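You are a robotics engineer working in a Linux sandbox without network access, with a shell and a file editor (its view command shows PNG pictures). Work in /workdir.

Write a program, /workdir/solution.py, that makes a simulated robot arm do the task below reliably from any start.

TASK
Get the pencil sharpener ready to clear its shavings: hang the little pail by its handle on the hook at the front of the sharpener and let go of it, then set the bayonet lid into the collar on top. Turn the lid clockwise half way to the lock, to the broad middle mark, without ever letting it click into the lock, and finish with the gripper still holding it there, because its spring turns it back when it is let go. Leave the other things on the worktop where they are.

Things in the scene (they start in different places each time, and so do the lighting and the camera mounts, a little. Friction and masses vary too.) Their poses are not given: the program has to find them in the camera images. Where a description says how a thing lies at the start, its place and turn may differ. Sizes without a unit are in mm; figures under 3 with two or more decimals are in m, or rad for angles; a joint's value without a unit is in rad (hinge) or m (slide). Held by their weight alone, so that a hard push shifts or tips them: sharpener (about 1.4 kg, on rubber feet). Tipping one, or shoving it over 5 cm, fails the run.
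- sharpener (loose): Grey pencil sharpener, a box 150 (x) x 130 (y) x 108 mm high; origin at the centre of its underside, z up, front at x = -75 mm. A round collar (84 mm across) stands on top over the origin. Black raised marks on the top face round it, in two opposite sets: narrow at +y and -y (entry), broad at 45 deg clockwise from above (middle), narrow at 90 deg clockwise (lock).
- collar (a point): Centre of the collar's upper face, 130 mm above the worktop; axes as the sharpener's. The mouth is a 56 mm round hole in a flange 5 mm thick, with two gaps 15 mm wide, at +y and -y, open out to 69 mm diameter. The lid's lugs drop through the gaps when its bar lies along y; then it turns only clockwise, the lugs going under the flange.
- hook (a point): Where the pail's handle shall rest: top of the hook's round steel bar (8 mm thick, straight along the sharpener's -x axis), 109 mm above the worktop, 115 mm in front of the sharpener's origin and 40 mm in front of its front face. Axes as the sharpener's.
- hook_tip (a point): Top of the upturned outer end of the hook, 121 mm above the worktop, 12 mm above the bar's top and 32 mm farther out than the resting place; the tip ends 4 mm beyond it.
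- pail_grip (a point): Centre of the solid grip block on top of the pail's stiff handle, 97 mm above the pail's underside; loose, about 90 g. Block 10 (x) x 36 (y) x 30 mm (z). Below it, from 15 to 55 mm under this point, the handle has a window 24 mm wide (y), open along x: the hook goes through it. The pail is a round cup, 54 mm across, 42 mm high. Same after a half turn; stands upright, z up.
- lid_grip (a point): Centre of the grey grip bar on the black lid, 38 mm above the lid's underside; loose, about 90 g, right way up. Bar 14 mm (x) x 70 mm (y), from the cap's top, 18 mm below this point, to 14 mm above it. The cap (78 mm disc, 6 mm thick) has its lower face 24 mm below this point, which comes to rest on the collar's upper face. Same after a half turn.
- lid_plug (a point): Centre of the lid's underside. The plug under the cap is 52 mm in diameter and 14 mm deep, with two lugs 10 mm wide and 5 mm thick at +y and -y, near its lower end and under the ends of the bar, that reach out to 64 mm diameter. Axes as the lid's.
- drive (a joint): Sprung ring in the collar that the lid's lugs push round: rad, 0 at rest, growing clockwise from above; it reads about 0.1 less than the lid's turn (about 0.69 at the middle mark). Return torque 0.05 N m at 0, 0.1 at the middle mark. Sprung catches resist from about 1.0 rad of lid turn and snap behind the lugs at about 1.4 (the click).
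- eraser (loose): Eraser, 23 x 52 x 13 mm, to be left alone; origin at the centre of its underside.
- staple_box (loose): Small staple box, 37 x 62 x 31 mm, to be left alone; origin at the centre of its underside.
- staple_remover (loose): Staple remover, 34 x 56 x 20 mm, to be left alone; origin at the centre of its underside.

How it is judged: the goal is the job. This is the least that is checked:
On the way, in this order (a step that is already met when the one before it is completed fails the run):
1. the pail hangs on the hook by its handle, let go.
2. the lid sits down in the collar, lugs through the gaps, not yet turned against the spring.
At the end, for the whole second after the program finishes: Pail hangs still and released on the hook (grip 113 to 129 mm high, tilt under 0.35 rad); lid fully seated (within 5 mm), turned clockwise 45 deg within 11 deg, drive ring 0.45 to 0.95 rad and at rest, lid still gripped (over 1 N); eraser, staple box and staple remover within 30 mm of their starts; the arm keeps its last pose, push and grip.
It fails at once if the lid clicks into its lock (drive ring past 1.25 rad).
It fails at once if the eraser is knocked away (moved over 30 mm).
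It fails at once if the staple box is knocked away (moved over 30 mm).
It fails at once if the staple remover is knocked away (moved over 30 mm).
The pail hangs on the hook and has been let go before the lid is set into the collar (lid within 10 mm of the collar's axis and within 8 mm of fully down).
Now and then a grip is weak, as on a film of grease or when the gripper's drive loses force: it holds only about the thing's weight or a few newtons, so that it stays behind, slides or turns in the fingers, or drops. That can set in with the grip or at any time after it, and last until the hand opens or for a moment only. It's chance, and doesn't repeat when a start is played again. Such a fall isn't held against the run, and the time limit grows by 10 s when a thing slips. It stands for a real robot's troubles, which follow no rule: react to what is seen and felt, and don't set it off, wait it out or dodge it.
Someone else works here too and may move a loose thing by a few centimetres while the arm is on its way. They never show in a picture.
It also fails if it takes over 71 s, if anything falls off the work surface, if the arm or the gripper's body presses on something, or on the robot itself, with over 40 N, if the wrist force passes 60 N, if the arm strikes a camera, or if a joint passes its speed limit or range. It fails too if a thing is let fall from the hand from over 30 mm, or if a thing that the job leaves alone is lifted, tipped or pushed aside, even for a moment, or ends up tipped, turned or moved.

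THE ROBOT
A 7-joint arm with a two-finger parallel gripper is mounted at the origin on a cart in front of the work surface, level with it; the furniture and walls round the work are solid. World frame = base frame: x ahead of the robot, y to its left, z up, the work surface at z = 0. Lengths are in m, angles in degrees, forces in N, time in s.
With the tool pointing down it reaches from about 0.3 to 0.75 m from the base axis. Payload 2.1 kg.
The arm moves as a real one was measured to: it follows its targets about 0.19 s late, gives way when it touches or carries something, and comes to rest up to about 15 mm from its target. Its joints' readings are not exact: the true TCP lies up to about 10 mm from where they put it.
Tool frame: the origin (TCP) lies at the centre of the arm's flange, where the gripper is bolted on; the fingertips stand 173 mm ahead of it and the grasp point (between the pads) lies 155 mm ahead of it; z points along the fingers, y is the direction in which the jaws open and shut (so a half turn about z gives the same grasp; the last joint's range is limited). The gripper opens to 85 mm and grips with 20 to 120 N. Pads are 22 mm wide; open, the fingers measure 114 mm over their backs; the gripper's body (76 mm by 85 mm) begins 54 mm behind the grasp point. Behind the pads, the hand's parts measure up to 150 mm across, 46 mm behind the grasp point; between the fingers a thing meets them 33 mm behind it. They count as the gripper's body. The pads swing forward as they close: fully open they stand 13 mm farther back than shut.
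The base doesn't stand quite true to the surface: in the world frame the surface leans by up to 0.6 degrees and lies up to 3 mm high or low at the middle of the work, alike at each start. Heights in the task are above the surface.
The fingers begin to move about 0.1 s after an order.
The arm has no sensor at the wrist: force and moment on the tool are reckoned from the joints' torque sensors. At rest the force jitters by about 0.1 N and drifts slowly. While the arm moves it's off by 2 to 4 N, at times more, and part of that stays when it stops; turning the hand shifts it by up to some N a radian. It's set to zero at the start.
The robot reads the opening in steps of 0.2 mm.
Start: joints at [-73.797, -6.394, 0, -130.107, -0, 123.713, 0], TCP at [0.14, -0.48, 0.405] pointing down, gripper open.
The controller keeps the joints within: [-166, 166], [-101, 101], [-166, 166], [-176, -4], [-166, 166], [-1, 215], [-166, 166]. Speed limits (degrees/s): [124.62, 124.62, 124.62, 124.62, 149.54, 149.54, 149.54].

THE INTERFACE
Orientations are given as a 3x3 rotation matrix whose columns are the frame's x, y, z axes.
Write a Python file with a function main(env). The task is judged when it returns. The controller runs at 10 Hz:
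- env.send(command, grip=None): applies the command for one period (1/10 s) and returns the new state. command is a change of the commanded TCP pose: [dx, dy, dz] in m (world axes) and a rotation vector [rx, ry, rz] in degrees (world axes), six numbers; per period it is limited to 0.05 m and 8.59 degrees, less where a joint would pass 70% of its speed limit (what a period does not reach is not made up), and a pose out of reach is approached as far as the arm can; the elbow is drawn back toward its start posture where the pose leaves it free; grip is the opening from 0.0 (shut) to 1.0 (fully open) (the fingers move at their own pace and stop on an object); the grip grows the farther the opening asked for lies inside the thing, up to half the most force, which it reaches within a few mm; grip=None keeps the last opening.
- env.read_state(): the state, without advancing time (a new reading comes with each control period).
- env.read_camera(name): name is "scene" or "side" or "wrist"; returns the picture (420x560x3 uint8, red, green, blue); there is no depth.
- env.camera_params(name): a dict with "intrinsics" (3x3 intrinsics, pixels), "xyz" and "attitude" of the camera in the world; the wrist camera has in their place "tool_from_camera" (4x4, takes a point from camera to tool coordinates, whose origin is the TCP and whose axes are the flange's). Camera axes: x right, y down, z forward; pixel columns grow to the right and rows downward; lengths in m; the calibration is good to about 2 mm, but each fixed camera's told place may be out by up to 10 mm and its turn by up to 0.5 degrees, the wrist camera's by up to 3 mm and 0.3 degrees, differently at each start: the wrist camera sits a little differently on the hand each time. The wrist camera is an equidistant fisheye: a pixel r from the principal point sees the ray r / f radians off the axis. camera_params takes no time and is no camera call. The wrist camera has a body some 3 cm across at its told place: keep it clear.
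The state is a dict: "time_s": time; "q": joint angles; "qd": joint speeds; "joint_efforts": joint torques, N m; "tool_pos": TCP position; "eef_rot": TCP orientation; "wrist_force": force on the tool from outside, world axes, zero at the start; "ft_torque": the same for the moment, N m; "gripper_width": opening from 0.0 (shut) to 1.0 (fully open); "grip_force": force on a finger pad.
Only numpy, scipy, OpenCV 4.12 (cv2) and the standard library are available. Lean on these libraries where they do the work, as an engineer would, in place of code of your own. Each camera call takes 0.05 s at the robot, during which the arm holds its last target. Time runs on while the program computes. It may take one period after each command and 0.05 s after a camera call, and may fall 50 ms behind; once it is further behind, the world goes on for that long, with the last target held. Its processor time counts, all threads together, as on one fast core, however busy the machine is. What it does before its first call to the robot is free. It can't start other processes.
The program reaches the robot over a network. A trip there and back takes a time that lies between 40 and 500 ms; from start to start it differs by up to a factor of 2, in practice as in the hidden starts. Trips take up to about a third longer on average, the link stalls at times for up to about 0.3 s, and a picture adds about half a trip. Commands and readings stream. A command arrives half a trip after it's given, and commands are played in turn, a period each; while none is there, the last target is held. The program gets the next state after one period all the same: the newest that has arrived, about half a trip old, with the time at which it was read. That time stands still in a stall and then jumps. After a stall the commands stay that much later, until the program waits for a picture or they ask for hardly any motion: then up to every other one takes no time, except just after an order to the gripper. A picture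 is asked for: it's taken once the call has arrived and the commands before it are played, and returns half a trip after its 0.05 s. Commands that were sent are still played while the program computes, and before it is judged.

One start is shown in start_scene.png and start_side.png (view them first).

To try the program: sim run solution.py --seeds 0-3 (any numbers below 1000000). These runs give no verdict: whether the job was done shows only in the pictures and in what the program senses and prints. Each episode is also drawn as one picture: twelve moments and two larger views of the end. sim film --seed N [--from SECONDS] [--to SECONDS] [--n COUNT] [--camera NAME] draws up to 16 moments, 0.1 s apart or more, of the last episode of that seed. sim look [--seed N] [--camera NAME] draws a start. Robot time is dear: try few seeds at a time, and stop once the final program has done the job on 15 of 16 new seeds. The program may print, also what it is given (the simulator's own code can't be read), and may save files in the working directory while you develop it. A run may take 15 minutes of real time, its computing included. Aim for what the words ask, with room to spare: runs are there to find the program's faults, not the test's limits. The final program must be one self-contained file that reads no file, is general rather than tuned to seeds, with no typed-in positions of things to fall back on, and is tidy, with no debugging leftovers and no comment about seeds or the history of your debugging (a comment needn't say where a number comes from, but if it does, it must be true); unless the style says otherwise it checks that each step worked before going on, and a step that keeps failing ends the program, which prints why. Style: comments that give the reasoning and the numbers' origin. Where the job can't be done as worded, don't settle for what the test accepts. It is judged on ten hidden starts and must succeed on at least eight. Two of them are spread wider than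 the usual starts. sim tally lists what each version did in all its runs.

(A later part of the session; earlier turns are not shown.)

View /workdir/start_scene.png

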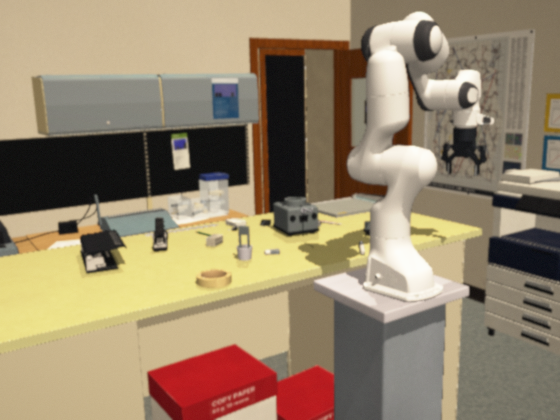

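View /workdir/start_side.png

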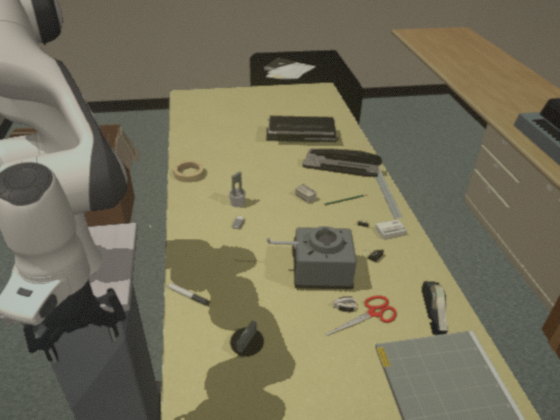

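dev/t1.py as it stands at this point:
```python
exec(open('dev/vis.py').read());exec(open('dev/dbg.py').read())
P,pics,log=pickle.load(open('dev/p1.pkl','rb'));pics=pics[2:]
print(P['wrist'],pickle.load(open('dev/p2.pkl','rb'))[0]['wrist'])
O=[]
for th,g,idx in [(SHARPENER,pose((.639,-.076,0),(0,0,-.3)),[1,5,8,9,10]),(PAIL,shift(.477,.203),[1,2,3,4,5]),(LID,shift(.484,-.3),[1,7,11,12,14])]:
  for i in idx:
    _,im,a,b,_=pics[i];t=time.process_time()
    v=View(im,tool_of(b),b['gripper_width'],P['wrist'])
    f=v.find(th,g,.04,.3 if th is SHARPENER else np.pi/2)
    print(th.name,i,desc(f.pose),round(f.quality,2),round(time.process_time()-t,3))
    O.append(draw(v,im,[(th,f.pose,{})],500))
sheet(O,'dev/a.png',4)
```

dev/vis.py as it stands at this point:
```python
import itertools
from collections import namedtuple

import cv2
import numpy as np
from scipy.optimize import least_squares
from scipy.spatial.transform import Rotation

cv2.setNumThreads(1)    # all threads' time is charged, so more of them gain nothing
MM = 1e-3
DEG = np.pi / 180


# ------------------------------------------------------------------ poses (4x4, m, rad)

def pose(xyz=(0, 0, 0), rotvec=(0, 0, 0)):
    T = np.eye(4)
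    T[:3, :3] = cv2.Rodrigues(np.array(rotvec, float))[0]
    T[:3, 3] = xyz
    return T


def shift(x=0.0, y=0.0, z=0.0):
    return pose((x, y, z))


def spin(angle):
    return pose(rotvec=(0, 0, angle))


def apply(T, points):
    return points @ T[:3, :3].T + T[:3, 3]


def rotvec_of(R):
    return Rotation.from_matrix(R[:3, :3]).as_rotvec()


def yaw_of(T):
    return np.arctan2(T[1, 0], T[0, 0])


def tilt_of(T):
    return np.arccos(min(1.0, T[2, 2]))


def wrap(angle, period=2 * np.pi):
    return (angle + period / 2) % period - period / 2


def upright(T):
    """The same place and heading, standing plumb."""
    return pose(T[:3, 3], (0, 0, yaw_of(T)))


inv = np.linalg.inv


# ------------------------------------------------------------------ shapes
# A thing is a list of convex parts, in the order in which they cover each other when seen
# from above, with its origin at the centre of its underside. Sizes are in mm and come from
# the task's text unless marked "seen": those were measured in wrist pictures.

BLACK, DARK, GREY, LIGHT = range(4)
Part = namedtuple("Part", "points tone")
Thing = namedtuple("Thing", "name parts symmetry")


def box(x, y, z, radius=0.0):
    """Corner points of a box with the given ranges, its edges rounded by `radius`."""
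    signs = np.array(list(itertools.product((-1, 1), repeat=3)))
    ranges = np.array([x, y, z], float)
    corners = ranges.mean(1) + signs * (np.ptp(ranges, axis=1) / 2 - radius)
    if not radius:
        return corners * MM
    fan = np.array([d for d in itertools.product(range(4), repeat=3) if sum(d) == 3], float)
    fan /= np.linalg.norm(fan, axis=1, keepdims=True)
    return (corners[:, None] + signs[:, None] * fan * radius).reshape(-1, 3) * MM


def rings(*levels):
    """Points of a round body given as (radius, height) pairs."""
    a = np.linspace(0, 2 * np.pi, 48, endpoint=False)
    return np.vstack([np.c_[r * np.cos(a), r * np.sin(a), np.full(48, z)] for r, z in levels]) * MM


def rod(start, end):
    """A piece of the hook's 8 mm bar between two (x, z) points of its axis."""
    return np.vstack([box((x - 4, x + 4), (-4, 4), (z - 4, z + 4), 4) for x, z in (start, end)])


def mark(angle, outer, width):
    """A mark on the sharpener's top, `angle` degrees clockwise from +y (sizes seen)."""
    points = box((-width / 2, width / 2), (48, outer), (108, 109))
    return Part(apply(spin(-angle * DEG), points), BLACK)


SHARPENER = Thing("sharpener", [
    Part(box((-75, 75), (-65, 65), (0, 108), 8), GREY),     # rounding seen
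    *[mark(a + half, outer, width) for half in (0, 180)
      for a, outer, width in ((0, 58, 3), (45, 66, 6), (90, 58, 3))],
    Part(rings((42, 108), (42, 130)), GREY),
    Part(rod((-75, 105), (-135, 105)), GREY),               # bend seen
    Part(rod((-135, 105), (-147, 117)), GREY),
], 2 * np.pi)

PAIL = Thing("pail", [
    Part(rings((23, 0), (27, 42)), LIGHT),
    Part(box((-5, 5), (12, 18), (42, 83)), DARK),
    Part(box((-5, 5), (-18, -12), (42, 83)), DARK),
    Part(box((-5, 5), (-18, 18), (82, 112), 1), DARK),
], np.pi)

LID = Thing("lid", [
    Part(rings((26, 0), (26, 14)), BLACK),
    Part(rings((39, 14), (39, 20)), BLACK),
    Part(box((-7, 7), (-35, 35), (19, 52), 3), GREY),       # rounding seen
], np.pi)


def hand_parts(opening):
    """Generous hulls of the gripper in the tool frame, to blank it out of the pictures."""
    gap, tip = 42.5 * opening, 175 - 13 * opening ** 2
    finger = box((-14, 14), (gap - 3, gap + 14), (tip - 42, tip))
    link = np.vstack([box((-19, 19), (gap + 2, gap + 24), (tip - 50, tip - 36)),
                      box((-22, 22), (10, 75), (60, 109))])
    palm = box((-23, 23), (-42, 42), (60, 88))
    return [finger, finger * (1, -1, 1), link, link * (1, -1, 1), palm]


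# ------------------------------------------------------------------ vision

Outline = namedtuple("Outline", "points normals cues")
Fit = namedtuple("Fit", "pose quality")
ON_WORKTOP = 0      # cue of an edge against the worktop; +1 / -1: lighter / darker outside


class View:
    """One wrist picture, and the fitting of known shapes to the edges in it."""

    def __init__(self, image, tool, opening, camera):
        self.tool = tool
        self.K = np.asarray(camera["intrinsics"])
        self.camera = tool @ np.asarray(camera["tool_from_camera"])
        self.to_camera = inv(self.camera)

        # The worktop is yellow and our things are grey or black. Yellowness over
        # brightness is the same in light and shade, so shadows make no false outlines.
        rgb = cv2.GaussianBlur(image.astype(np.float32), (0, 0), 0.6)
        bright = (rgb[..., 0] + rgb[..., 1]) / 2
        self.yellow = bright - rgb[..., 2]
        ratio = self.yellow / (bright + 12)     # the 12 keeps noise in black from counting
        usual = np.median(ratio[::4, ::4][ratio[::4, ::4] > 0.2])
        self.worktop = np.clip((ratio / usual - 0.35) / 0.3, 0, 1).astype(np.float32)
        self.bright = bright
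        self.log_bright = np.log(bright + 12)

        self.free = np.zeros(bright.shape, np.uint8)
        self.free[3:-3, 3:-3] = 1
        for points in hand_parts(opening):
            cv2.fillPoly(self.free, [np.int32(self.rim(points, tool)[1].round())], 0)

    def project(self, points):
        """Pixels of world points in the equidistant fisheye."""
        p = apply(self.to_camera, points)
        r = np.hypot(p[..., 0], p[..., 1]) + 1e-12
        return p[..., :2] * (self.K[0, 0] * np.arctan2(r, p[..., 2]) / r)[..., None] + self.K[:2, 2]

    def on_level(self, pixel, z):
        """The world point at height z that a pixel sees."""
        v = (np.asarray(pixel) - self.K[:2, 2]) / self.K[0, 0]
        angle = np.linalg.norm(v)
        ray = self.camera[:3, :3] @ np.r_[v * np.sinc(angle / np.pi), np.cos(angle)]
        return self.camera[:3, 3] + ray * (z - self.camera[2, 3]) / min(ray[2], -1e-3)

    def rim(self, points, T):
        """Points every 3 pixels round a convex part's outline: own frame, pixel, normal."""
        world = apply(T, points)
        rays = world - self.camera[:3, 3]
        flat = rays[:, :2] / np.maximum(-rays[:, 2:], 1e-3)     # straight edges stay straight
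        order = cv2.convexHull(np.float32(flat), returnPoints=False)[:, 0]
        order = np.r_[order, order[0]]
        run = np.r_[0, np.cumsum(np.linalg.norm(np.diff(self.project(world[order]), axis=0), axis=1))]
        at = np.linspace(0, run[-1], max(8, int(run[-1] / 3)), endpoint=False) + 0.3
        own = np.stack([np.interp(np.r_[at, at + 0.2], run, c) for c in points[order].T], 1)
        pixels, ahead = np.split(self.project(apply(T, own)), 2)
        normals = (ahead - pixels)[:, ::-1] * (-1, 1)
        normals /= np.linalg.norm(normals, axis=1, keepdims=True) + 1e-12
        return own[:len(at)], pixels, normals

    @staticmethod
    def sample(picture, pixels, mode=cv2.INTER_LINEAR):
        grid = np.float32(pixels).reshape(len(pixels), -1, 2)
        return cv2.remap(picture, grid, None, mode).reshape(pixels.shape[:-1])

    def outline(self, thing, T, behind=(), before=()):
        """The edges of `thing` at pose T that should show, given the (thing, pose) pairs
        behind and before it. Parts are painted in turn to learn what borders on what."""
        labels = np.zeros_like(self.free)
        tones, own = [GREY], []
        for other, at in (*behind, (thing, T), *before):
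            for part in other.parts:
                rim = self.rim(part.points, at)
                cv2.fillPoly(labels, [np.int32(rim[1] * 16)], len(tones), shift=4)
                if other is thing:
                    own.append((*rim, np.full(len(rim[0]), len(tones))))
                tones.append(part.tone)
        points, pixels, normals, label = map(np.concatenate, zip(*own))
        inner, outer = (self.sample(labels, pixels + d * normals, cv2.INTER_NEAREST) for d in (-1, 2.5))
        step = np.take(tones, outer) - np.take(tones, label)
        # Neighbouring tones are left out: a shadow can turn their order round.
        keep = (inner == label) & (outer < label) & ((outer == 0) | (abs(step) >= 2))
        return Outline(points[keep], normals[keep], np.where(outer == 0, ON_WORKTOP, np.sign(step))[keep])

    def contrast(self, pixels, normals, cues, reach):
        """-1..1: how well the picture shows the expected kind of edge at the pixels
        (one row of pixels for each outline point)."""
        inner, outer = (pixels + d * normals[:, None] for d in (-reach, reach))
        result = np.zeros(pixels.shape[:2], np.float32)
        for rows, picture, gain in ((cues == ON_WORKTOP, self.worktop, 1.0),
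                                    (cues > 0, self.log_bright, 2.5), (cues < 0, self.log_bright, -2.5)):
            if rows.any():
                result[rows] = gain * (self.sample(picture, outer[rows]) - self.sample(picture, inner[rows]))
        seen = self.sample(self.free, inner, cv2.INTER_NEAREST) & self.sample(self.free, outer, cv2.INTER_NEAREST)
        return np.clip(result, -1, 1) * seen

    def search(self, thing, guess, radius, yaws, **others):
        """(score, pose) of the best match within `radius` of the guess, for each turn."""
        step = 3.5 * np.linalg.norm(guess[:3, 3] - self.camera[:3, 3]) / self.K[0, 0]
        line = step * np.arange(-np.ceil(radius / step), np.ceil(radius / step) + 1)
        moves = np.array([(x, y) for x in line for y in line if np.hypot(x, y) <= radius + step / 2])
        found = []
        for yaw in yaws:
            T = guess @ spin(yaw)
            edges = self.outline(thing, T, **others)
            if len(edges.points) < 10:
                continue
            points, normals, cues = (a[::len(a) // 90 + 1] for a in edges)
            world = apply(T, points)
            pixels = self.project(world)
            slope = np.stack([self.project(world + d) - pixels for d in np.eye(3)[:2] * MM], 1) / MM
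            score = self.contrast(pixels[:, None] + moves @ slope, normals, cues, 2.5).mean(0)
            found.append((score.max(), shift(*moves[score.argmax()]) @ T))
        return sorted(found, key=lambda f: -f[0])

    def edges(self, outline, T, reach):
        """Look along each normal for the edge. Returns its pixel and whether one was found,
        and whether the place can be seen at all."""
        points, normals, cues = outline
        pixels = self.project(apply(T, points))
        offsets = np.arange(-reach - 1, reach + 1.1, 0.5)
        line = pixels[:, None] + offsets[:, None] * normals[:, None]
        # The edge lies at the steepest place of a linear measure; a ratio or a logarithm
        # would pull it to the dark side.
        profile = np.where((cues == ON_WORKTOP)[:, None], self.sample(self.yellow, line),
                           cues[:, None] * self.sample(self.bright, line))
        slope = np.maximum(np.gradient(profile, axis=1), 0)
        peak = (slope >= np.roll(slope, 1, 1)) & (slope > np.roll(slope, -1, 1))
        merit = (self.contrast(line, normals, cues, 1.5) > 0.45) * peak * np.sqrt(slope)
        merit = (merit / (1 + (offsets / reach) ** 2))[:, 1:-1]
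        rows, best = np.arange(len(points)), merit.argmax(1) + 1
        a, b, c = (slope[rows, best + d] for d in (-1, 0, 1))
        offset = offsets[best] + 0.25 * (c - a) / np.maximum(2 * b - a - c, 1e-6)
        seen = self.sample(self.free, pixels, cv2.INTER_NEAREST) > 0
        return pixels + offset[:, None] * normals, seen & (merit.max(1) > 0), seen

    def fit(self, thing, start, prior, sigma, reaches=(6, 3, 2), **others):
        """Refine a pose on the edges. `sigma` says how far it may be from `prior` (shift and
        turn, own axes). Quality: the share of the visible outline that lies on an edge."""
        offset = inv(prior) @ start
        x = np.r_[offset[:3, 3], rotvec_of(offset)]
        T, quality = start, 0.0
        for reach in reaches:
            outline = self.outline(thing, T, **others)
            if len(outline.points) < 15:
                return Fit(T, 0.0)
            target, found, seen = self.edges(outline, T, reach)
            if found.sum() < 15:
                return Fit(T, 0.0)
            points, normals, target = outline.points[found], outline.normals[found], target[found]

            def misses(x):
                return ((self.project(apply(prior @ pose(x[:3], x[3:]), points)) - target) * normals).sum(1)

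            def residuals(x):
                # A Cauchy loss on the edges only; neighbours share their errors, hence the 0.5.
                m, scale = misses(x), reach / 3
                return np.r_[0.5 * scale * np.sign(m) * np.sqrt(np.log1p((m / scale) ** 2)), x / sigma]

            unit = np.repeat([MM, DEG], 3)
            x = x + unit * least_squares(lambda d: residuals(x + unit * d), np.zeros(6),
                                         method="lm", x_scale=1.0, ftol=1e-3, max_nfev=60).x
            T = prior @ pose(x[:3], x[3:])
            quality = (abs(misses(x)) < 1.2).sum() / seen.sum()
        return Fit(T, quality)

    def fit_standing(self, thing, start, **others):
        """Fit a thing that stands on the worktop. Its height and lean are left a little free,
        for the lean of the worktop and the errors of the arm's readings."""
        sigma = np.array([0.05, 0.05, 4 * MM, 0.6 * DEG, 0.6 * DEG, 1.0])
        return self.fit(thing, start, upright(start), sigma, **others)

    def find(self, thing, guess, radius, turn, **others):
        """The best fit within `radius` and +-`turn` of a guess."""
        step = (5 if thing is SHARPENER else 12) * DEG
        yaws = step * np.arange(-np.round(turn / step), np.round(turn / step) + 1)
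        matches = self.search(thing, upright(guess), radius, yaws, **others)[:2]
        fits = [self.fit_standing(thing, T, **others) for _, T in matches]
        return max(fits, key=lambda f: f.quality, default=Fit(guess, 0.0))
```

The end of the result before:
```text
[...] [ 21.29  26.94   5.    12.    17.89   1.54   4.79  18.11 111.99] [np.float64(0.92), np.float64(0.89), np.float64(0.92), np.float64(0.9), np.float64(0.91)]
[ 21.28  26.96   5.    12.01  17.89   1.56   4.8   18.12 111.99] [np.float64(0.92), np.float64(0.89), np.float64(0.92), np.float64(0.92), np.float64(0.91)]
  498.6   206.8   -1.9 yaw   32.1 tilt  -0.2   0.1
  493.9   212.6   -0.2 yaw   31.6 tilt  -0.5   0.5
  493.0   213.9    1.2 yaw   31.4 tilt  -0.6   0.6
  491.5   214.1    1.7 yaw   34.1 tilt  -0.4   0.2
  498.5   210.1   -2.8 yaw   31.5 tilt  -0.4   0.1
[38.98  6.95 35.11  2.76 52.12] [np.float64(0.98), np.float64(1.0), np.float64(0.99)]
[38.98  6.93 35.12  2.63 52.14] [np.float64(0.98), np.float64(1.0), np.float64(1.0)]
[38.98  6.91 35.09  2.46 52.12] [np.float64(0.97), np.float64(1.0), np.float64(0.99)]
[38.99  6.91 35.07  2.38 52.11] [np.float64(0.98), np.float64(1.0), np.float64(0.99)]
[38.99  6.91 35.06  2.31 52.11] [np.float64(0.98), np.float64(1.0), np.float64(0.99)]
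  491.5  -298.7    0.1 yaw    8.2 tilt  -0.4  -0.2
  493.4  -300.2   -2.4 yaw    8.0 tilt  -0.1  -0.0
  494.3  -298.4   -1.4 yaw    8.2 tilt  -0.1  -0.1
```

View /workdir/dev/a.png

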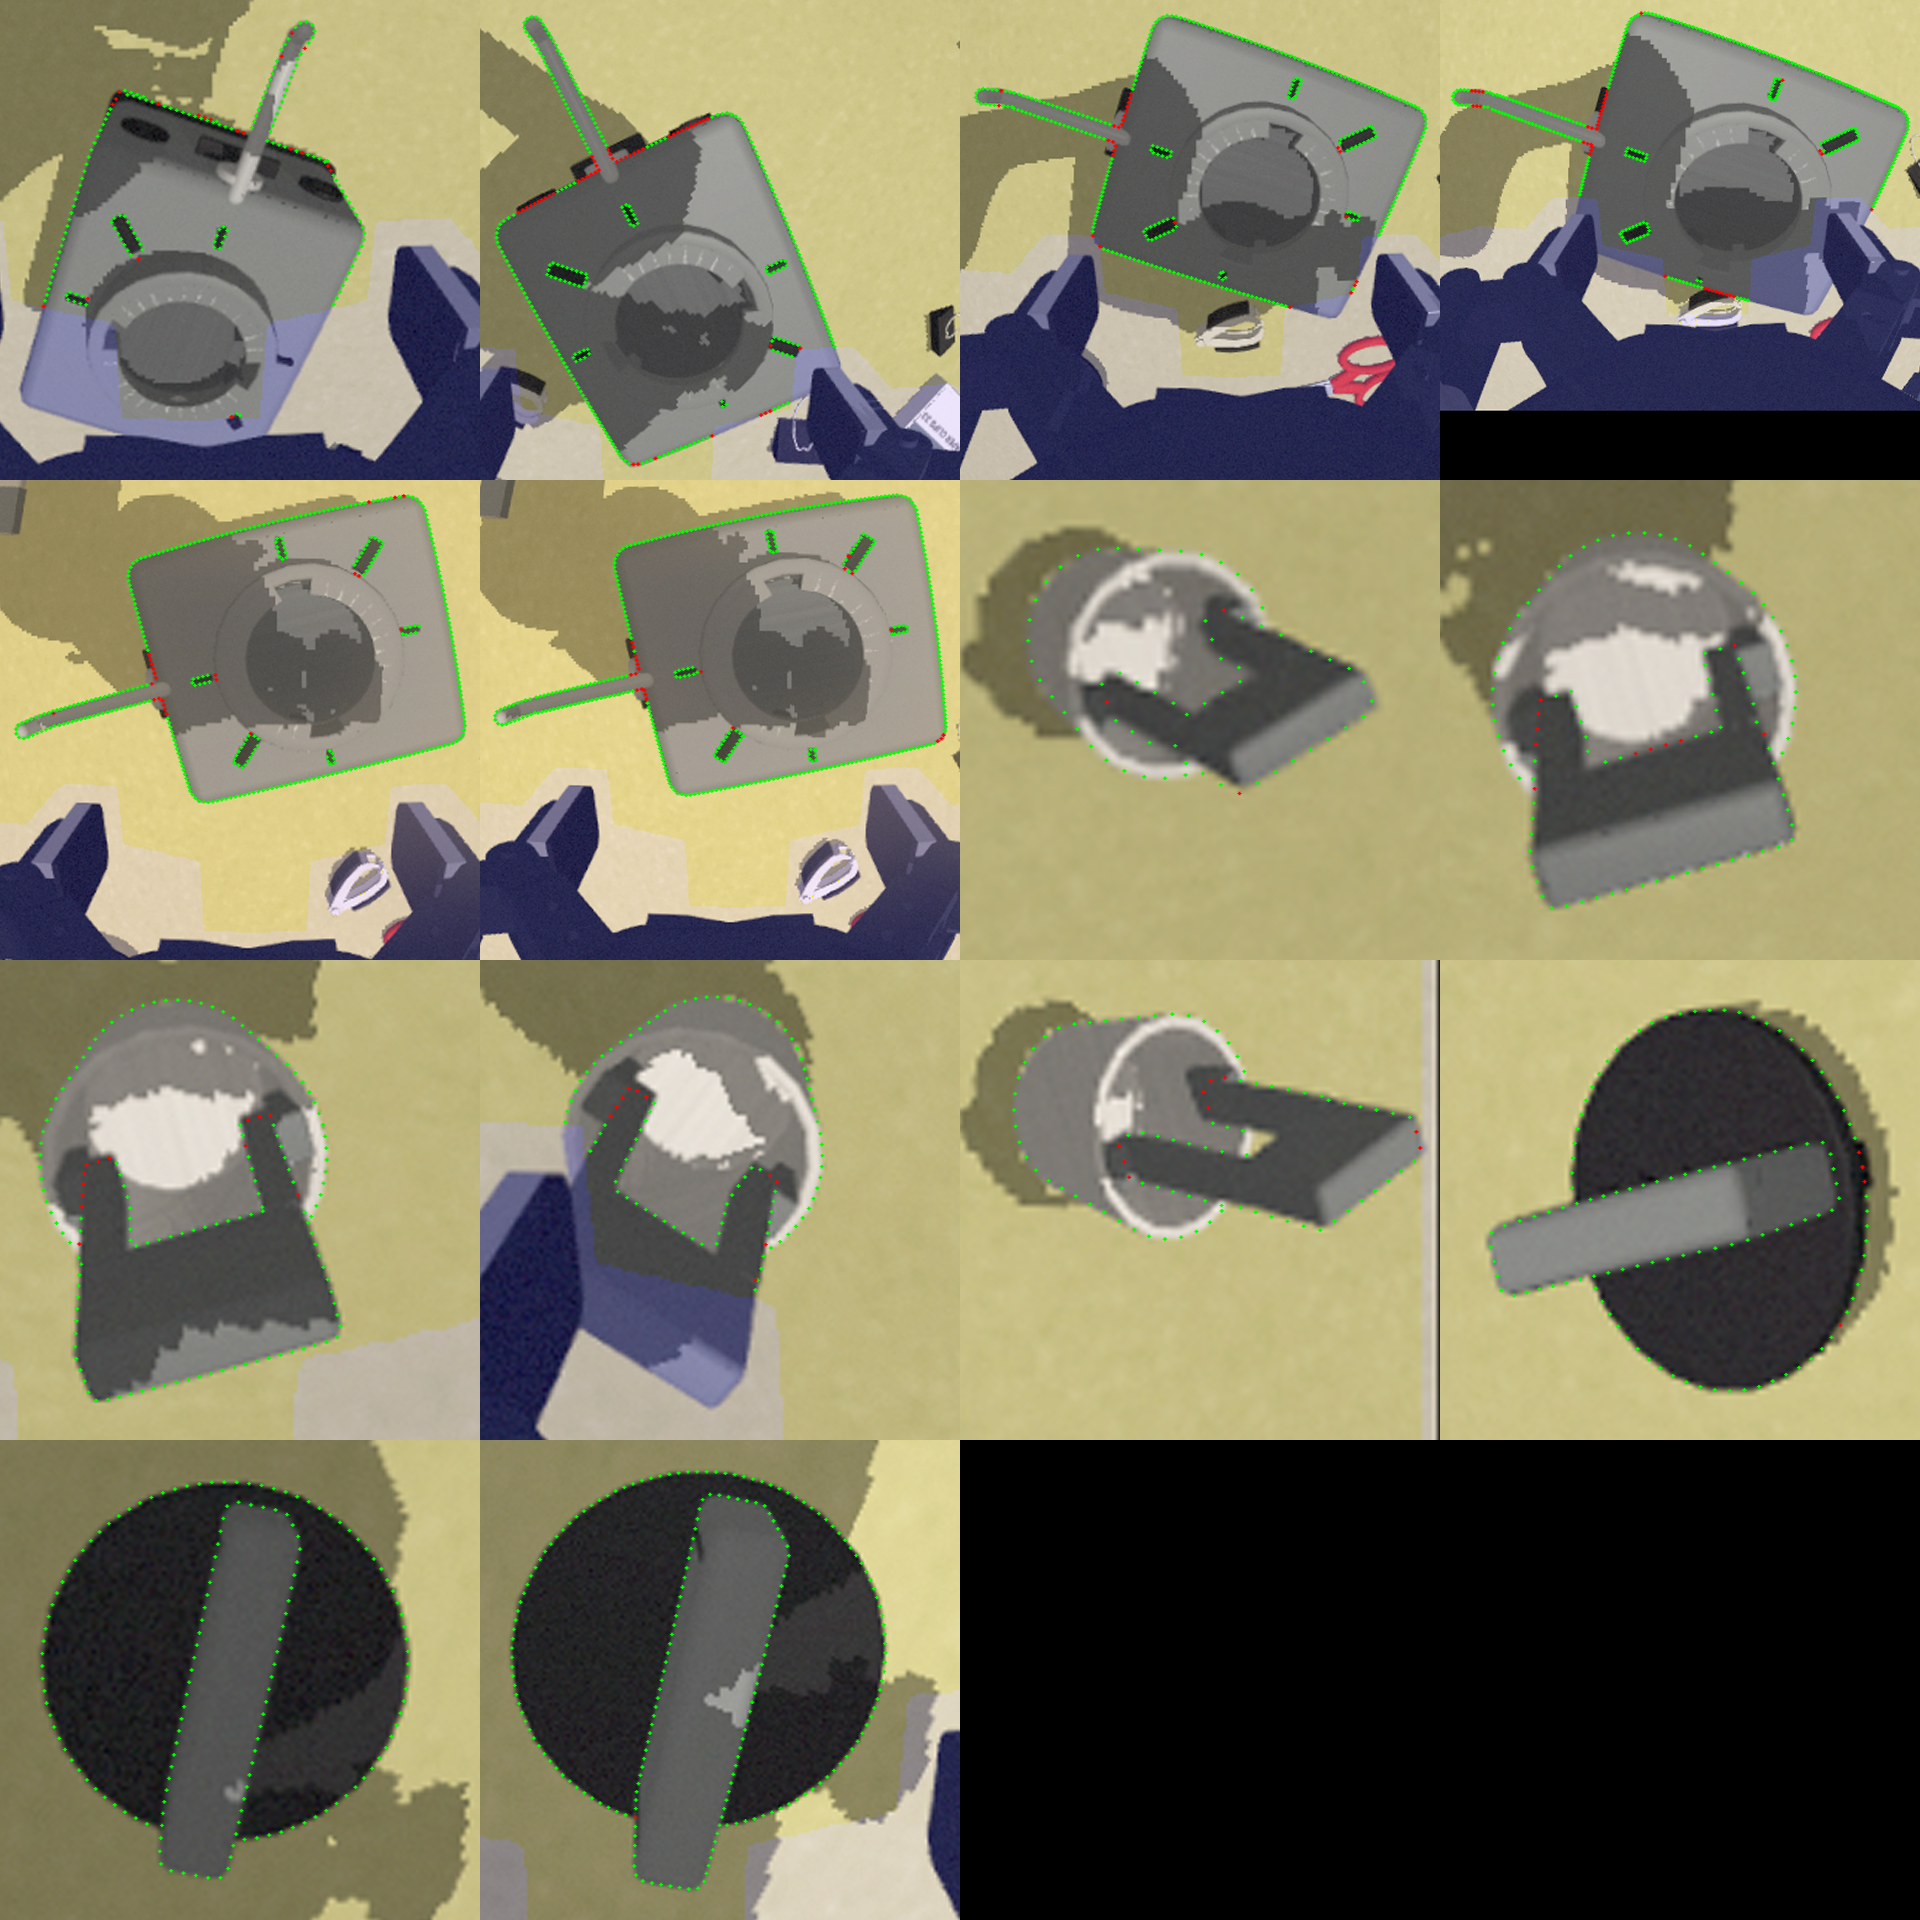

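```bash
cd /workdir; python3 - <<'E'
s=open('dev/vis.py').read()
s=s.replace("(48, outer), (108, 109)","(46, outer), (108, 110)").replace("((0, 58, 3), (45, 66, 6), (90, 58, 3))","((0, 56, 3), (45, 64, 6), (90, 56, 3))")
s=s.replace("(-135, 105)","(-138, 105)").replace("Part(rings((23, 0), (27, 42)), LIGHT),","Part(rings((21.5, 0), (27, 42)), LIGHT),                # taper seen")
s=s.replace("(82, 112), 1), DARK),","(82, 112), 1.5), DARK),    # rounding seen").replace("(19, 52), 3)","(18, 52), 2)")
s=s.replace('''Thing = namedtuple("Thing", "name parts symmetry")''','''Thing = namedtuple("Thing", "name parts blob")      # blob: radius and height of its bulk, m''')
s=s.replace("], 2 * np.pi)","], (0.070, 0.100))").replace('''seen
], np.pi)

LID''','''seen
], (0.026, 0.030))

LID''').replace("], np.pi)","], (0.039, 0.020))")
s=s.replace("            quality = (abs(misses(x)) < 1.2).sum() / seen.sum()","            quality = (abs(misses(x)) < 1.2).sum() / max(seen.sum(), 0.4 * len(seen))")
a=s.index("    def on_level"); b=s.index("    def rim")
s=s[:a]+s[b:]
s=s[:s.index("    def fit_standing")]
head='''"""Hang the pail on the sharpener's hook, seat the bayonet lid and hold it half turned.

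The arm's readings are out by up to 10 mm and the lid has 2 mm of play, so nothing is placed
by the readings alone. The held thing and the sharpener are measured in the same wrist
picture, where the errors of arm and camera mount cancel, and the hand moves by the
difference. Each step is checked by sight or feel; a failed one is taken up again from a
fresh grip, and one that keeps failing ends the program with the reason.
"""
'''
s=head+s+'''    def find(self, thing, guess, radius, turn, lean=0.6 * DEG, **others):
        """The best fit of a resting thing within `radius` and +-`turn` of a guess. Height and
        lean stay a little free, for the worktop's lean and the errors of the arm's readings."""
        step = (6 if thing is SHARPENER else 12) * DEG
        yaws = step * np.arange(-np.round(turn / step), np.round(turn / step) + 1)
        sigma = np.array([0.05, 0.05, 5 * MM, lean, lean, 1.0])
        best = Fit(guess, 0.0)
        for score, T in self.search(thing, guess, radius, yaws, **others)[:2]:
            if score > 0.15 and best.quality < SURE:
                best = better(best, self.fit(thing, T, upright(T), sigma, **others))
        return best

    def follow(self, thing, last, **others):
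        """Find a thing again: where it was, or else where someone may have pushed it."""
        fit = self.find(thing, last, 0.012, 0, **others)
        if fit.quality < SURE:
            turn = (30 if thing is SHARPENER else 90) * DEG
            fit = better(fit, self.find(thing, last, 0.07, turn, **others))
        return fit

    def scan(self, thing, **others):
        """Find a thing anywhere within the arm's reach: try its outline on the patches of
        about its size that are not worktop."""
        radius, level = thing.blob
        cell = 4 * MM
        x, y = np.meshgrid(np.arange(0.15, 0.95, cell), np.arange(-0.65, 0.65, cell))
        pixels = self.project(np.stack([x, y, np.full_like(x, level)], -1))
        cover = self.sample((0.5 - self.worktop) * self.free, pixels)
        span = np.arange(-int(1.6 * radius / cell), int(1.6 * radius / cell) + 1) * cell
        r = np.hypot(*np.meshgrid(span, span)) / radius
        disc, ring = r < 0.9, (r > 1.2) & (r < 1.6)
        match = cv2.filter2D(cover, -1, disc / disc.sum() - ring / ring.sum())
        match[(np.hypot(x, y) < 0.27) | (np.hypot(x, y) > 0.82)] = 0
        best = Fit(np.eye(4), 0.0)
        for _ in range(6):
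            i = np.unravel_index(match.argmax(), match.shape)
            if match[i] < 0.3 or best.quality >= SURE:
                break
            best = better(best, self.find(thing, shift(x[i], y[i]), 0.02 + radius / 4, 90 * DEG, **others))
            match[np.hypot(x - x[i], y - y[i]) < 1.5 * radius] = 0
        return best

    def in_hand(self, thing, grip, **others):
        """Fit a held thing, last known at `grip` in the tool frame. The flat pads fix its x
        and its turns about y and z; it can slide between them and swing about x."""
        expected = self.tool @ grip
        firm = np.array([1.5 * MM, 4 * MM, 4 * MM, 1.5 * DEG, 0.5 * DEG, 0.5 * DEG])
        best = self.fit(thing, expected, expected, firm, reaches=(8, 3, 2), **others)
        loose = firm * (1, 5, 3, 10, 1, 1)
        pads = inv(grip) @ shift(z=GRASP_POINT)
        for slide, swing in itertools.product((0, 0.010, 0.020), (0, 10, -10, 22, -22)):
            if best.quality >= SURE:
                break
            start = expected @ pads @ pose((0, 0, slide), (0, swing * DEG, 0)) @ inv(pads)
            best = better(best, self.fit(thing, start, start, loose, reaches=(10, 4, 2), **others))
        return best


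def better(a, b):
    return b if b.quality > a.quality else a


# ------------------------------------------------------------------ arm

class Setback(Exception):
    """A step did not work out."""


class Slipped(Setback):
    """The held thing has left the fingers."""


DOWN = pose(rotvec=(np.pi, 0, 0))       # tool pointing down, its x axis ahead
WRIST_RANGE = 152 * DEG                 # the last joint's 166 degrees, less a margin

# Link data (a, d, alpha) of the Franka Panda; they reproduce the reported TCP.
LINKS = ((0, 0.333, 0), (0, 0, -90), (0, 0.316, 90), (0.0825, 0, 90),
         (-0.0825, 0.384, -90), (0, 0, 90), (0.088, 0.107, 90))
# Estimates of the servo's stiffness and of the joints' dry friction (N m). They need not be
# exact, since only a part of the friction is made up for.
JOINT_STIFFNESS = np.diag([40.0, 30, 50, 25, 35, 25, 10])
TOOL_STIFFNESS = np.diag([400.0, 400, 400, 15, 15, 15])
FRICTION = np.array([0.54, 0.87, 0.64, 1.28, 0.84, 0.30, 0.56])


def jacobian(q):
    T, frames = np.eye(4), []
    for (a, d, alpha), angle in zip(LINKS, q):
        T = T @ pose((a, 0, 0), (alpha * DEG, 0, 0)) @ pose((0, 0, d), (0, 0, angle * DEG))
        frames.append(T)
    axes, origins = np.array(frames)[:, :3, 2], np.array(frames)[:, :3, 3]
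    return np.vstack([np.cross(axes, T[:3, 3] - origins).T, axes.T])


def wrist_angle(tool):
    """The hand's heading against the arm's direction: about minus the last joint's angle."""
    return wrap(yaw_of(tool) - np.arctan2(tool[1, 3], tool[0, 3]))


def to_vector(tool):
    """Position, lean and heading; the heading is counted so that blending two such vectors
    never takes the last joint through its stop."""
    axis = np.cross((0, 0, -1), tool[:3, 2])
    lean = axis / np.sinc(np.arccos(min(1.0, -tool[2, 2])) / np.pi)
    level = pose(tool[:3, 3]) @ pose(rotvec=-lean) @ pose(-tool[:3, 3]) @ tool
    return np.r_[tool[:3, 3], lean[:2], wrist_angle(level) + np.arctan2(tool[1, 3], tool[0, 3])]


def to_pose(v):
    return pose(v[:3], (v[3], v[4], 0)) @ spin(v[5]) @ DOWN


def difference(a, b):
    """Shift and turn from pose b to pose a, in world axes."""
    return np.r_[a[:3, 3] - b[:3, 3], rotvec_of(a[:3, :3] @ b[:3, :3].T)]


def at_height(T, z):
    return shift(z=z - T[2, 3]) @ T


class Arm:
    """Paths, accurate stops and force guards on top of the soft, late position servo."""

    def __init__(self, env):
        self.env = env
        self.camera = env.camera_params("wrist")
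        self.state = env.read_state()
        self.goal = self.command = self.tool
        self.trim = np.zeros(6)     # learnt offset between command and where the arm goes
        self.opening = 1.0
        self.held_width = None      # while a thing is carried: its thickness

    @property
    def tool(self):
        T = pose(self.state["tool_pos"])
        T[:3, :3] = self.state["eef_rot"]
        return T

    @property
    def width(self):
        return self.state["gripper_width"] * 0.085

    def tick(self, goal=None, learn=0.0):
        """One period towards the goal. `learn` is the integral gain, for all axes or each.
        Returns whether a new reading came, which it doesn't while the link stalls."""
        if goal is not None:
            self.goal = goal
        error = difference(self.goal, self.tool)
        # Dry friction stops each joint short, which leaves about 5 mm at the TCP. Push each
        # joint the way it has to go with 60 % of its friction: too little to make it hunt.
        J = jacobian(self.state["q"])
        torque = 0.6 * FRICTION * np.clip(np.linalg.pinv(J) @ error / (0.15 * DEG), -1, 1)
        offset = self.trim + J @ np.linalg.solve(JOINT_STIFFNESS + J.T @ TOOL_STIFFNESS @ J, torque)
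        wanted = pose(self.goal[:3, 3] + offset[:3], offset[3:]) @ pose(-self.goal[:3, 3]) @ self.goal
        step = difference(wanted, self.command)
        # Stay inside the controller's limits per period, so that its target is known here.
        step /= max(1.0, np.linalg.norm(step[:3]) / 0.048, np.linalg.norm(step[3:]) / (8.4 * DEG))
        self.command = pose(self.command[:3, 3] + step[:3], step[3:]) @ pose(-self.command[:3, 3]) @ self.command
        before = self.state["time_s"]
        self.state = self.env.send(np.r_[step[:3], step[3:] / DEG], self.opening)
        fresh = self.state["time_s"] > before
        if fresh:
            limit = np.repeat([0.015, 3 * DEG], 3)
            self.trim = np.clip(self.trim + learn * difference(self.goal, self.tool), -limit, limit)
        if self.held_width and self.width < self.held_width - 4 * MM:
            raise Slipped("it slipped out of the fingers")
        return fresh

    def wait(self, periods):
        for _ in range(periods):
            self.tick()

    def path(self, waypoints, speed):
        """One pose per period through the waypoints, with eased ends and rounded corners."""
        knots = np.array([to_vector(T) for T in (self.goal, *waypoints)])
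        legs = np.diff(knots, axis=0)
        # 70 degrees/s of turning keeps the wrist joints under the controller's speed cap.
        periods = np.maximum(np.linalg.norm(legs[:, :3], axis=1) / speed,
                             np.linalg.norm(legs[:, 3:], axis=1) / (70 * DEG)) * 10
        times = np.r_[0, np.cumsum(periods + 1e-6)]
        ease = 5 if speed > 0.1 else 2
        at = np.arange(2 - ease, np.ceil(times[-1]) + ease)
        smooth = [np.convolve(np.interp(at, times, k), np.ones(ease) / ease, "valid") for k in knots.T]
        return [to_pose(v) for v in np.transpose(smooth)]

    def move(self, *waypoints, speed=0.35):
        for T in self.path(waypoints, speed):
            self.trim *= (0.85, 0.85, 1, 0.85, 0.85, 0.85)      # only the sag outlasts a move
            self.tick(T)

    def settle(self, tolerance, periods=16):
        """Hold the goal until the fingertips are within `tolerance` of it."""
        good = 0
        for i in range(periods):
            # The arm needs about 3 periods to catch up; that lag is no error to be learnt.
            if self.tick(learn=0.17 if i >= 3 else 0.0):
                miss = (self.goal - self.tool) @ (0, 0, 0.175, 1)
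                turn = np.linalg.norm(difference(self.goal, self.tool)[3:])
                good = good + 1 if np.linalg.norm(miss) < tolerance and turn < 1 * DEG else 0
            if good == 2:
                return

    def feel(self, target, speed, limit):
        """Go slowly to the target, but stop and return False if something resists with over
        `limit` N. The force reading drifts with the pose, so only its change counts."""
        way = target[:3, 3] - self.goal[:3, 3]
        way /= np.linalg.norm(way)
        learn = 0.12 * np.r_[np.maximum(0, 1 - 3 * way ** 2), 1, 1, 1]     # only across the way
        zero = self.state["wrist_force"].copy()
        for T in self.path([target], speed) + [target] * 3:
            self.tick(T, learn)
            if (zero - self.state["wrist_force"]) @ way > limit:
                self.tick(pose(way * (way @ difference(self.tool, T)[:3])) @ T)
                return False
        return True

    def set_fingers(self, opening):
        """Order an opening and wait until the fingers have stopped."""
        self.opening, self.held_width = opening, None
        self.wait(3)
        for _ in range(15):
            before = self.width
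            if self.tick() and abs(self.width - before) < 0.5 * MM and (
                    abs(self.width - opening * 0.085) < 2 * MM or self.state["grip_force"] > FIRM_GRIP):
                return

    def look(self):
        image = self.env.read_camera("wrist")
        self.state = self.env.read_state()
        return View(image, self.tool, self.state["gripper_width"], self.camera)


# ------------------------------------------------------------------ the job

# How a thing is taken: across its thin side (x), so that flat faces square it in the pads.
# Heights of the grasp point and of the thing's top over its underside, and the thickness.
# The fingertips reach 18 mm past the grasp point: gripping 8 mm (pail) and 5 mm (lid) above
# the middle keeps them 5 mm clear of the pail's window and of the lid's cap.
Hold = namedtuple("Hold", "height top width")
HOLDS = {"pail": Hold(0.105, 0.112, 0.010), "lid": Hold(0.043, 0.052, 0.014)}

TRAVEL = 0.35       # TCP height at which the fingertips pass 35 mm above the hung pail
AJAR = 0.55         # opening for taking and leaving things: 47 mm, and a slimmer hand
ATTEMPTS = 4

# Poses of the pail's and lid's origins in the sharpener's frame.
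HUNG = shift(-0.115, 0, 0.027)      # the window's top, 82 mm up the pail, on the 109 mm bar
THREADING_Z = 0.049                 # the window (40 mm) centred on bar and tip (101 to 121 mm)
BEFORE_TIP_X = -0.172               # the handle 16 mm short of the tip's end
STAGING_X = -0.215                  # leaves room for a sharpener that was moved meanwhile
SEATED = shift(z=0.116)             # the 14 mm plug down in the 130 mm collar
HALF_TURN = -45 * DEG               # clockwise to the broad mark; the catches begin at 57


class Job:
    def __init__(self, env):
        self.arm = Arm(env)
        self.where = {}         # name -> pose in the world when last seen
        self.grip = None        # pose of the held thing in the tool frame
        self.taken_from = None

    def note(self, text):
        print(f"{self.arm.state['time_s']:5.1f} s  {text}")

    def attempt(self, thing, step):
        """Take a thing and do a step with it, starting afresh after a setback."""
        for _ in range(ATTEMPTS):
            try:
                self.take(thing)
                step()
                return
            except Setback as why:
                self.note(f"{thing.name}: {why}")
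                self.clear_hand(thing)
                if thing is PAIL and self.pail_hangs(self.arm.look()):
                    return
        raise Setback(f"the {thing.name} could not be placed in {ATTEMPTS} attempts")

    # -------------------------------------------------------------- finding things

    def survey(self, things):
        """Look down on the middle of the arm's reach, then to the sides if need be."""
        missing = list(things)
        for x, y in ((0.58, 0), (0.52, 0.25), (0.52, -0.25)):
            self.arm.move(shift(x, y, 0.58) @ DOWN)
            self.arm.wait(2)
            view = self.arm.look()
            for thing in list(missing):
                fit = view.scan(thing)
                if fit.quality >= FAIR:
                    self.where[thing.name] = fit.pose
                    missing = [t for t in missing if t is not thing]
            if not missing:
                return
        raise Setback(f"no upright {missing[0].name} is to be seen")

    def behind(self):
        return [(SHARPENER, self.where["sharpener"])]

    def see_sharpener(self, view, before=()):
        fit = view.follow(SHARPENER, self.where["sharpener"], before=before)
        if fit.quality < FAIR:
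            raise Setback("the sharpener can't be made out")
        self.where["sharpener"] = fit.pose
        return fit.pose

    def see_held(self, view, thing):
        """Measure the grip anew; one that has shifted much is not worked with."""
        fit = view.in_hand(thing, self.grip, behind=self.behind())
        if fit.quality < FAIR:
            raise Setback("it does not lie in the fingers as it should")
        self.grip = inv(view.tool) @ fit.pose
        _, along, height = apply(inv(self.grip), np.array([0, 0, GRASP_POINT]))
        swing = np.arccos(min(1.0, -self.grip[2, 2]))
        if height - HOLDS[thing.name].height > 0.012 or abs(along) > 0.012 or swing > 12 * DEG:
            raise Setback("it has slid or swung in the fingers")
        return fit.pose

    def see_both(self, thing):
        """One picture of the held thing and the sharpener: the thing in the sharpener's frame."""
        view = self.arm.look()
        held = self.see_held(view, thing)
        return inv(self.see_sharpener(view, [(thing, held)])) @ held

    def pail_hangs(self, view):
        """Whether the pail is seen on the hook, about plumb and at the hanging height."""
        sharpener = view.follow(SHARPENER, self.where["sharpener"])
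        if sharpener.quality >= FAIR:
            self.where["sharpener"] = sharpener.pose
        frame = self.where["sharpener"]
        fit = view.find(PAIL, frame @ HUNG, 0.03, 12 * DEG, lean=8 * DEG, behind=self.behind())
        local = inv(frame) @ fit.pose
        x, y, z = apply(local, np.array([0, 0, 0.082]))     # the top of the window
        return (fit.quality >= FAIR and -0.145 < x < -0.085 and abs(y) < 0.012
                and abs(z - 0.109) < 0.008 and tilt_of(local) < 0.3)

    # -------------------------------------------------------------- taking and leaving

    def half_turn_for(self, target, grip, then=0.0):
        """Pail and lid are the same after a half turn: of the two ways to have the thing at
        `target`, the one nearer the hand's heading that the wrist can reach, and turn on from."""
        def cost(half):
            angle = wrist_angle(target @ half @ inv(grip))
            beyond = max(abs(angle), abs(angle + then)) > WRIST_RANGE
            return abs(angle - wrist_angle(self.arm.goal)) + 10 * beyond
        return min((spin(0), spin(np.pi)), key=cost)

    def take(self, thing):
        """Find the thing, grip it, lift it a little and make sure that it came along."""
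        arm, hold = self.arm, HOLDS[thing.name]
        grip = inv(shift(z=hold.height + GRASP_POINT) @ spin(np.pi / 2) @ DOWN)

        def grasp_pose():
            at = upright(self.where[thing.name])
            return at @ self.half_turn_for(at, grip) @ inv(grip)

        # Look from a safe height until the hand is over it: it may have been moved or dropped.
        for _ in range(ATTEMPTS):
            arm.move(at_height(grasp_pose(), TRAVEL))
            arm.wait(2)
            view = arm.look()
            fit = view.follow(thing, self.where[thing.name], behind=self.behind())
            if fit.quality < FAIR:
                fit = view.scan(thing, behind=self.behind())
            if fit.quality < FAIR:
                self.survey([thing])
                continue
            self.where[thing.name] = fit.pose
            away = difference(grasp_pose(), arm.goal)
            if np.linalg.norm(away[:2]) < 0.02 and abs(away[5]) < 20 * DEG:
                break
        else:
            raise Setback("it is not found where it was seen")

        # A last look with the fingertips 12 mm above it, where a pixel is half a millimetre.
        rise = shift(z=hold.top - hold.height + 0.030)
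        arm.opening = AJAR
        for _ in range(ATTEMPTS):
            arm.move(rise @ grasp_pose(), speed=0.2)
            arm.settle(3 * MM, 8)
            fit = arm.look().follow(thing, self.where[thing.name], behind=self.behind())
            if fit.quality < FAIR:
                raise Setback("it was lost from sight on the way down")
            self.where[thing.name] = fit.pose
            away = difference(rise @ grasp_pose(), arm.goal)
            if np.linalg.norm(away[:2]) < 0.008 and abs(away[5]) < 8 * DEG:
                break
        else:
            raise Setback("it does not stay in one place")

        if not arm.feel(grasp_pose(), 0.06, 8.0):
            raise Setback("the hand met something on the way down")
        arm.settle(1.5 * MM, 10)
        self.taken_from = self.where[thing.name]
        self.close_on(thing)
        # Along the pads it is where it was seen; across them they have centred it.
        seen = inv(arm.tool) @ self.taken_from @ self.half_turn_for(self.taken_from, grip)
        self.grip = shift(seen[0, 3] - grip[0, 3], 0, seen[2, 3] - grip[2, 3]) @ grip
        arm.move(shift(z=0.025) @ arm.goal, speed=0.08)
        arm.wait(3)
        self.see_held(arm.look(), thing)
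        self.note(f"{thing.name} taken")

    def close_on(self, thing):
        arm, width = self.arm, HOLDS[thing.name].width
        arm.set_fingers(0.0)
        if abs(arm.width - width) > 3 * MM or arm.state["grip_force"] < FIRM_GRIP:
            raise Setback(f"a poor grip ({arm.width / MM:.1f} mm, {arm.state['grip_force']:.0f} N)")
        arm.held_width = width

    def clear_hand(self, thing):
        """After a setback: stand the thing back where it came from, if it is still held,
        and rise with an open hand."""
        arm = self.arm
        if self.grip is not None:
            try:
                self.put_back(thing)
            except Slipped:
                dropped = upright(arm.tool @ self.grip)
                self.where[thing.name] = at_height(dropped, self.taken_from[2, 3])
        self.grip = None
        arm.set_fingers(AJAR)
        arm.move(at_height(arm.goal, max(TRAVEL, arm.goal[2, 3])), speed=0.2)
        arm.set_fingers(1.0)

    def put_back(self, thing):
        arm = self.arm
        arm.tick(arm.tool)
        home = upright(self.taken_from)
        target = home @ self.half_turn_for(home, self.grip) @ inv(self.grip)
        if np.linalg.norm(difference(target, arm.goal)[:2]) > 0.03:
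            way = self.route(thing, upright(arm.goal @ self.grip), target @ self.grip)
            arm.move(*(T @ inv(self.grip) for T in way), speed=0.25)
        arm.move(shift(z=0.025) @ target, speed=0.15)
        arm.settle(3 * MM, 8)
        arm.feel(shift(z=-0.002) @ target, 0.04, 5.0)
        self.where[thing.name] = home

    def route(self, thing, start, end):
        """Waypoints for a carried thing from above `start` to above `end`."""
        frame = upright(self.where["sharpener"])
        a, b = ((inv(frame) @ T)[:3, 3] for T in (start, end))
        rear = a if a[0] > b[0] else b
        if thing is LID or (rear[0] > -0.075 and abs(rear[1]) < 0.105):
            z = frame[2, 3] + 0.165     # over the collar (130 mm) and the hung pail (139 mm)
            return [at_height(start, z), at_height(end, z)]
        # The pail goes round by the front, just over the small things (the lid is 52 mm high).
        z = frame[2, 3] + 0.075
        corner = apply(frame, np.array([min(rear[0], STAGING_X + 0.02), rear[1], 0.075]))
        return [at_height(start, z), pose(corner, (0, 0, yaw_of(end))), at_height(end, z)]

    def carry(self, thing, local, then=0.0):
        """Carry the held thing to above a pose in the sharpener's frame. Returns the function
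        that gives the tool pose for such poses from the newest measurements."""
        end = self.where["sharpener"] @ local
        half = self.half_turn_for(end, self.grip, then)
        way = self.route(thing, self.arm.goal @ self.grip, end @ half)
        self.arm.move(*(T @ inv(self.grip) for T in way), speed=0.25)
        self.arm.wait(2)
        return lambda T: self.where["sharpener"] @ T @ half @ inv(self.grip)

    def line_up(self, thing, tool_for, local, tolerance):
        """Bring the held thing to a pose by the sharpener until a picture confirms it."""
        for _ in range(ATTEMPTS):
            self.arm.move(tool_for(local), speed=0.1)
            self.arm.settle(tolerance / 2)
            miss = inv(local) @ self.see_both(thing)
            if (np.linalg.norm(miss[:2, 3]) < tolerance and abs(miss[2, 3]) < 3 * MM
                    and abs(wrap(yaw_of(miss), np.pi)) < 1.5 * DEG):
                return
        raise Setback("it can't be lined up")

    # -------------------------------------------------------------- the pail

    def hang_pail(self):
        arm = self.arm
        tool_for = self.carry(PAIL, shift(STAGING_X))
        self.see_both(PAIL)
        outside, inside = shift(BEFORE_TIP_X, 0, THREADING_Z), at_height(HUNG, THREADING_Z)
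        self.line_up(PAIL, tool_for, outside, 3 * MM)       # the window leaves 8 mm each side
        try:
            # The force limits are low because some 10 N on the hook would tip the sharpener.
            if not arm.feel(tool_for(inside), 0.05, 6.0):
                raise Setback("the handle ran into the hook")
            if np.linalg.norm((inv(inside) @ self.see_both(PAIL))[:2, 3]) > 0.012:
                raise Setback("the hook is not in the window")
            arm.feel(tool_for(shift(z=-1 * MM) @ HUNG), 0.035, 4.0)
            arm.wait(2)
            # Let go only with the bar in the window and right under the block.
            x, y, z = (inv(HUNG) @ self.see_both(PAIL))[:3, 3]
            if abs(x) > 0.012 or abs(y) > 0.008 or abs(z) > 0.006:
                raise Setback("the handle does not rest on the hook")
        except Slipped:
            raise
        except Setback:
            arm.move(tool_for(shift((inv(self.where["sharpener"]) @ arm.tool @ self.grip)[0, 3], 0, THREADING_Z)), speed=0.05)
            arm.move(tool_for(shift(STAGING_X, 0, THREADING_Z)), speed=0.08)
            raise
        self.where["pail"] = self.where["sharpener"] @ HUNG
        self.grip = None
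        arm.set_fingers(AJAR)
        arm.move(at_height(arm.goal, TRAVEL), speed=0.15)
        arm.opening = 1.0
        arm.wait(3)
        if not self.pail_hangs(arm.look()):
            raise Setback("it did not stay on the hook")
        self.note("pail hangs on the hook")

    # -------------------------------------------------------------- the lid

    def fit_lid(self):
        tool_for = self.carry(LID, SEATED, HALF_TURN)
        self.see_both(LID)
        self.seat_lid(tool_for)
        self.turn_lid(tool_for)

    def seat_lid(self, tool_for):
        arm = self.arm
        above = shift(z=0.022) @ SEATED      # the plug 8 mm above the collar
        for _ in range(ATTEMPTS):
            self.line_up(LID, tool_for, above, 1.5 * MM)
            # Aiming 5 mm too deep makes the soft arm press the cap home with a few newtons.
            arm.feel(tool_for(shift(z=-5 * MM) @ SEATED), 0.03, 9.0)
            if self.see_both(LID)[2, 3] - SEATED[2, 3] < 3 * MM:
                self.note("lid seated")
                return
            self.note("the lid stands on the collar's rim")
        arm.move(tool_for(above), speed=0.05)
        raise Setback("it does not go into the collar")

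    def turn_lid(self, tool_for):
        """Turn about the lid's axis, still pressing lightly so that the lugs pass under the flange."""
        arm = self.arm

        def turn_by(angle):
            axis = upright(arm.goal @ self.grip)
            steps = np.linspace(0, angle, int(abs(angle) / (3 * DEG)) + 2)[1:]      # 30 degrees/s
            for a in steps:
                arm.tick(axis @ spin(a) @ inv(axis) @ start)
            arm.wait(4)

        for _ in range(ATTEMPTS):
            local = inv(self.where["sharpener"]) @ arm.tool @ self.grip
            start = arm.goal
            turn_by(wrap(HALF_TURN - yaw_of(local), np.pi))
            local = self.see_both(LID)
            turned = wrap(yaw_of(local), np.pi)
            if abs(turned - HALF_TURN) < 3 * DEG:
                self.note(f"lid held at {-turned / DEG:.1f} degrees")
                return
        raise Setback("it does not turn")


def main(env):
    job = Job(env)
    try:
        job.survey([SHARPENER, PAIL, LID])
        job.attempt(PAIL, job.hang_pail)
        job.attempt(LID, job.fit_lid)
    except Setback as why:
        job.note(f"stopped: {why}")
'''
s=s.replace('''DEG = np.pi / 180
''','''DEG = np.pi / 180
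GRASP_POINT = 0.155     # ahead of the TCP
FIRM_GRIP = 20.0        # N; the gripper's least proper force
''',1)
s=s.replace('''ON_WORKTOP = 0 ''','''SURE, FAIR = 0.8, 0.62      # fit quality that ends a search, and the least that is believed
ON_WORKTOP = 0 ''',1)
open('solution.py','w').write(s)
E
cat > dev/wrap.py <<'E'

# ---- dev logging
import pickle as _pk, os as _os, time as _tm
_main=main
_L=dict(steps=[],pics=[],fits=[],notes=[])
class _Env:
    def __init__(s,e): s.e=e
    def __getattr__(s,n): return getattr(s.e,n)
    def send(s,c,g=None):
        st=s.e.send(c,g); _L['steps'].append((st,_A[0].goal.copy(),_A[0].command.copy(),g)); return st
    def read_camera(s,n):
        im=s.e.read_camera(n); _L['pics'].append((im,s.e.read_state())); return im
_A=[]
_ai=Arm.__init__
def _ai2(s,e): _ai(s,e); _A.append(s); _L['cam']=s.camera
Arm.__init__=_ai2
_depth=[0]
def _wrapf(name):
    f=getattr(View,name)
    def g(s,thing,*a,**k):
        _depth[0]+=1; t=_tm.process_time()
        r=f(s,thing,*a,**k); _depth[0]-=1
        if not _depth[0]: _L['fits'].append((len(_L['pics'])-1,name,thing.name,r.pose,r.quality,_tm.process_time()-t,{q:[(x.name,T) for x,T in v] for q,v in k.items() if q in('behind','before')},a))
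        return r
    setattr(View,name,g)
for _n in ('find','follow','scan','in_hand'): _wrapf(_n)
def main(env):
    key=int(abs(env.camera_params('side')['xyz'][0])*1e7)%100000
    print('log',key)
    try: _main(_Env(env))
    finally: _pk.dump(_L,open(f'/workdir/dev/log/{key}.pkl','wb'))
E
mkdir -p dev/log
cat > dev/run.sh <<'E'
cd /workdir; cat solution.py $2 dev/wrap.py > dev/logged.py; sim run dev/logged.py --seeds $1
E
cat > dev/show.py <<'E'
exec(open('solution.py').read());exec(open('dev/dbg.py').read())
L=pickle.load(open(f'dev/log/{sys.argv[1]}.pkl','rb'));TH={t.name:t for t in(SHARPENER,PAIL,LID)}
t0,t1=(float(sys.argv[2]),float(sys.argv[3])) if len(sys.argv)>3 else (0,999)
O=[]
for i,(im,s) in enumerate(L['pics']):
    if not t0<=s['time_s']<=t1: continue
    v=View(im,tool_of(s),s['gripper_width'],L['cam']);items=[];last=None
    for k,fn,n,T,q,dt,oth,a in L['fits']:
        if k!=i: continue
        extra=''
        if fn=='in_hand': G=inv(v.tool)@T;extra='grip %s swing %.1f'%((G[:3,3]*1000).round(1),G[0,2]/DEG);last=T
        if n=='sharpener' and last is not None: extra='rel '+desc(inv(T)@last)
        print(i,'%.1f'%s['time_s'],fn,n,desc(T),'q %.2f cpu %.2f'%(q,dt),extra)
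        items.append((TH[n],T,{q:[(TH[x],T) for x,T in w] for q,w in oth.items()}))
    if items:
        o=draw(v,im,items,560,True)[:420];cv2.putText(o,'%d %.1fs'%(i,s['time_s']),(5,410),0,.7,(255,255,255),2);O.append(o)
sheet(O[:16],'dev/a.png',4 if len(O)>9 else 3)
E
cat > dev/trace.py <<'E'
exec(open('solution.py').read());exec(open('dev/dbg.py').read())
np.set_printoptions(precision=1,suppress=True,linewidth=200,floatmode='fixed')
L=pickle.load(open(f'dev/log/{sys.argv[1]}.pkl','rb'))
for s,g,c,o in L['steps']:
    if float(sys.argv[2])<=s['time_s']<=float(sys.argv[3]):
        T=tool_of(s);print('%.2f'%s['time_s'],s['tool_pos']*1000,'tip',((g-T)@[0,0,.175,1])[:3]*1000,difference(g,T)[3:]/DEG,'F',s['wrist_force'],'w %.1f f %.0f'%(s['gripper_width']*85,s['grip_force']))
E
bash dev/run.sh 0
```

```text
seed 0: ran (39.08 s, 1.23 s of it while the program computed)
  peaks (forces smoothed over 0.04 s; joint_speed as a share of its limit): {'wrist_N': 5.09, 'joint_speed': 0.6}
  printed:
    log 4184
      9.1 s  pail taken
     18.5 s  pail hangs on the hook
     26.1 s  lid taken
     35.3 s  lid seated
     37.6 s  lid held at 43.9 degrees
seed 0 drawn, picture: /workdir/pics/film_4_0.png
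1 run
```

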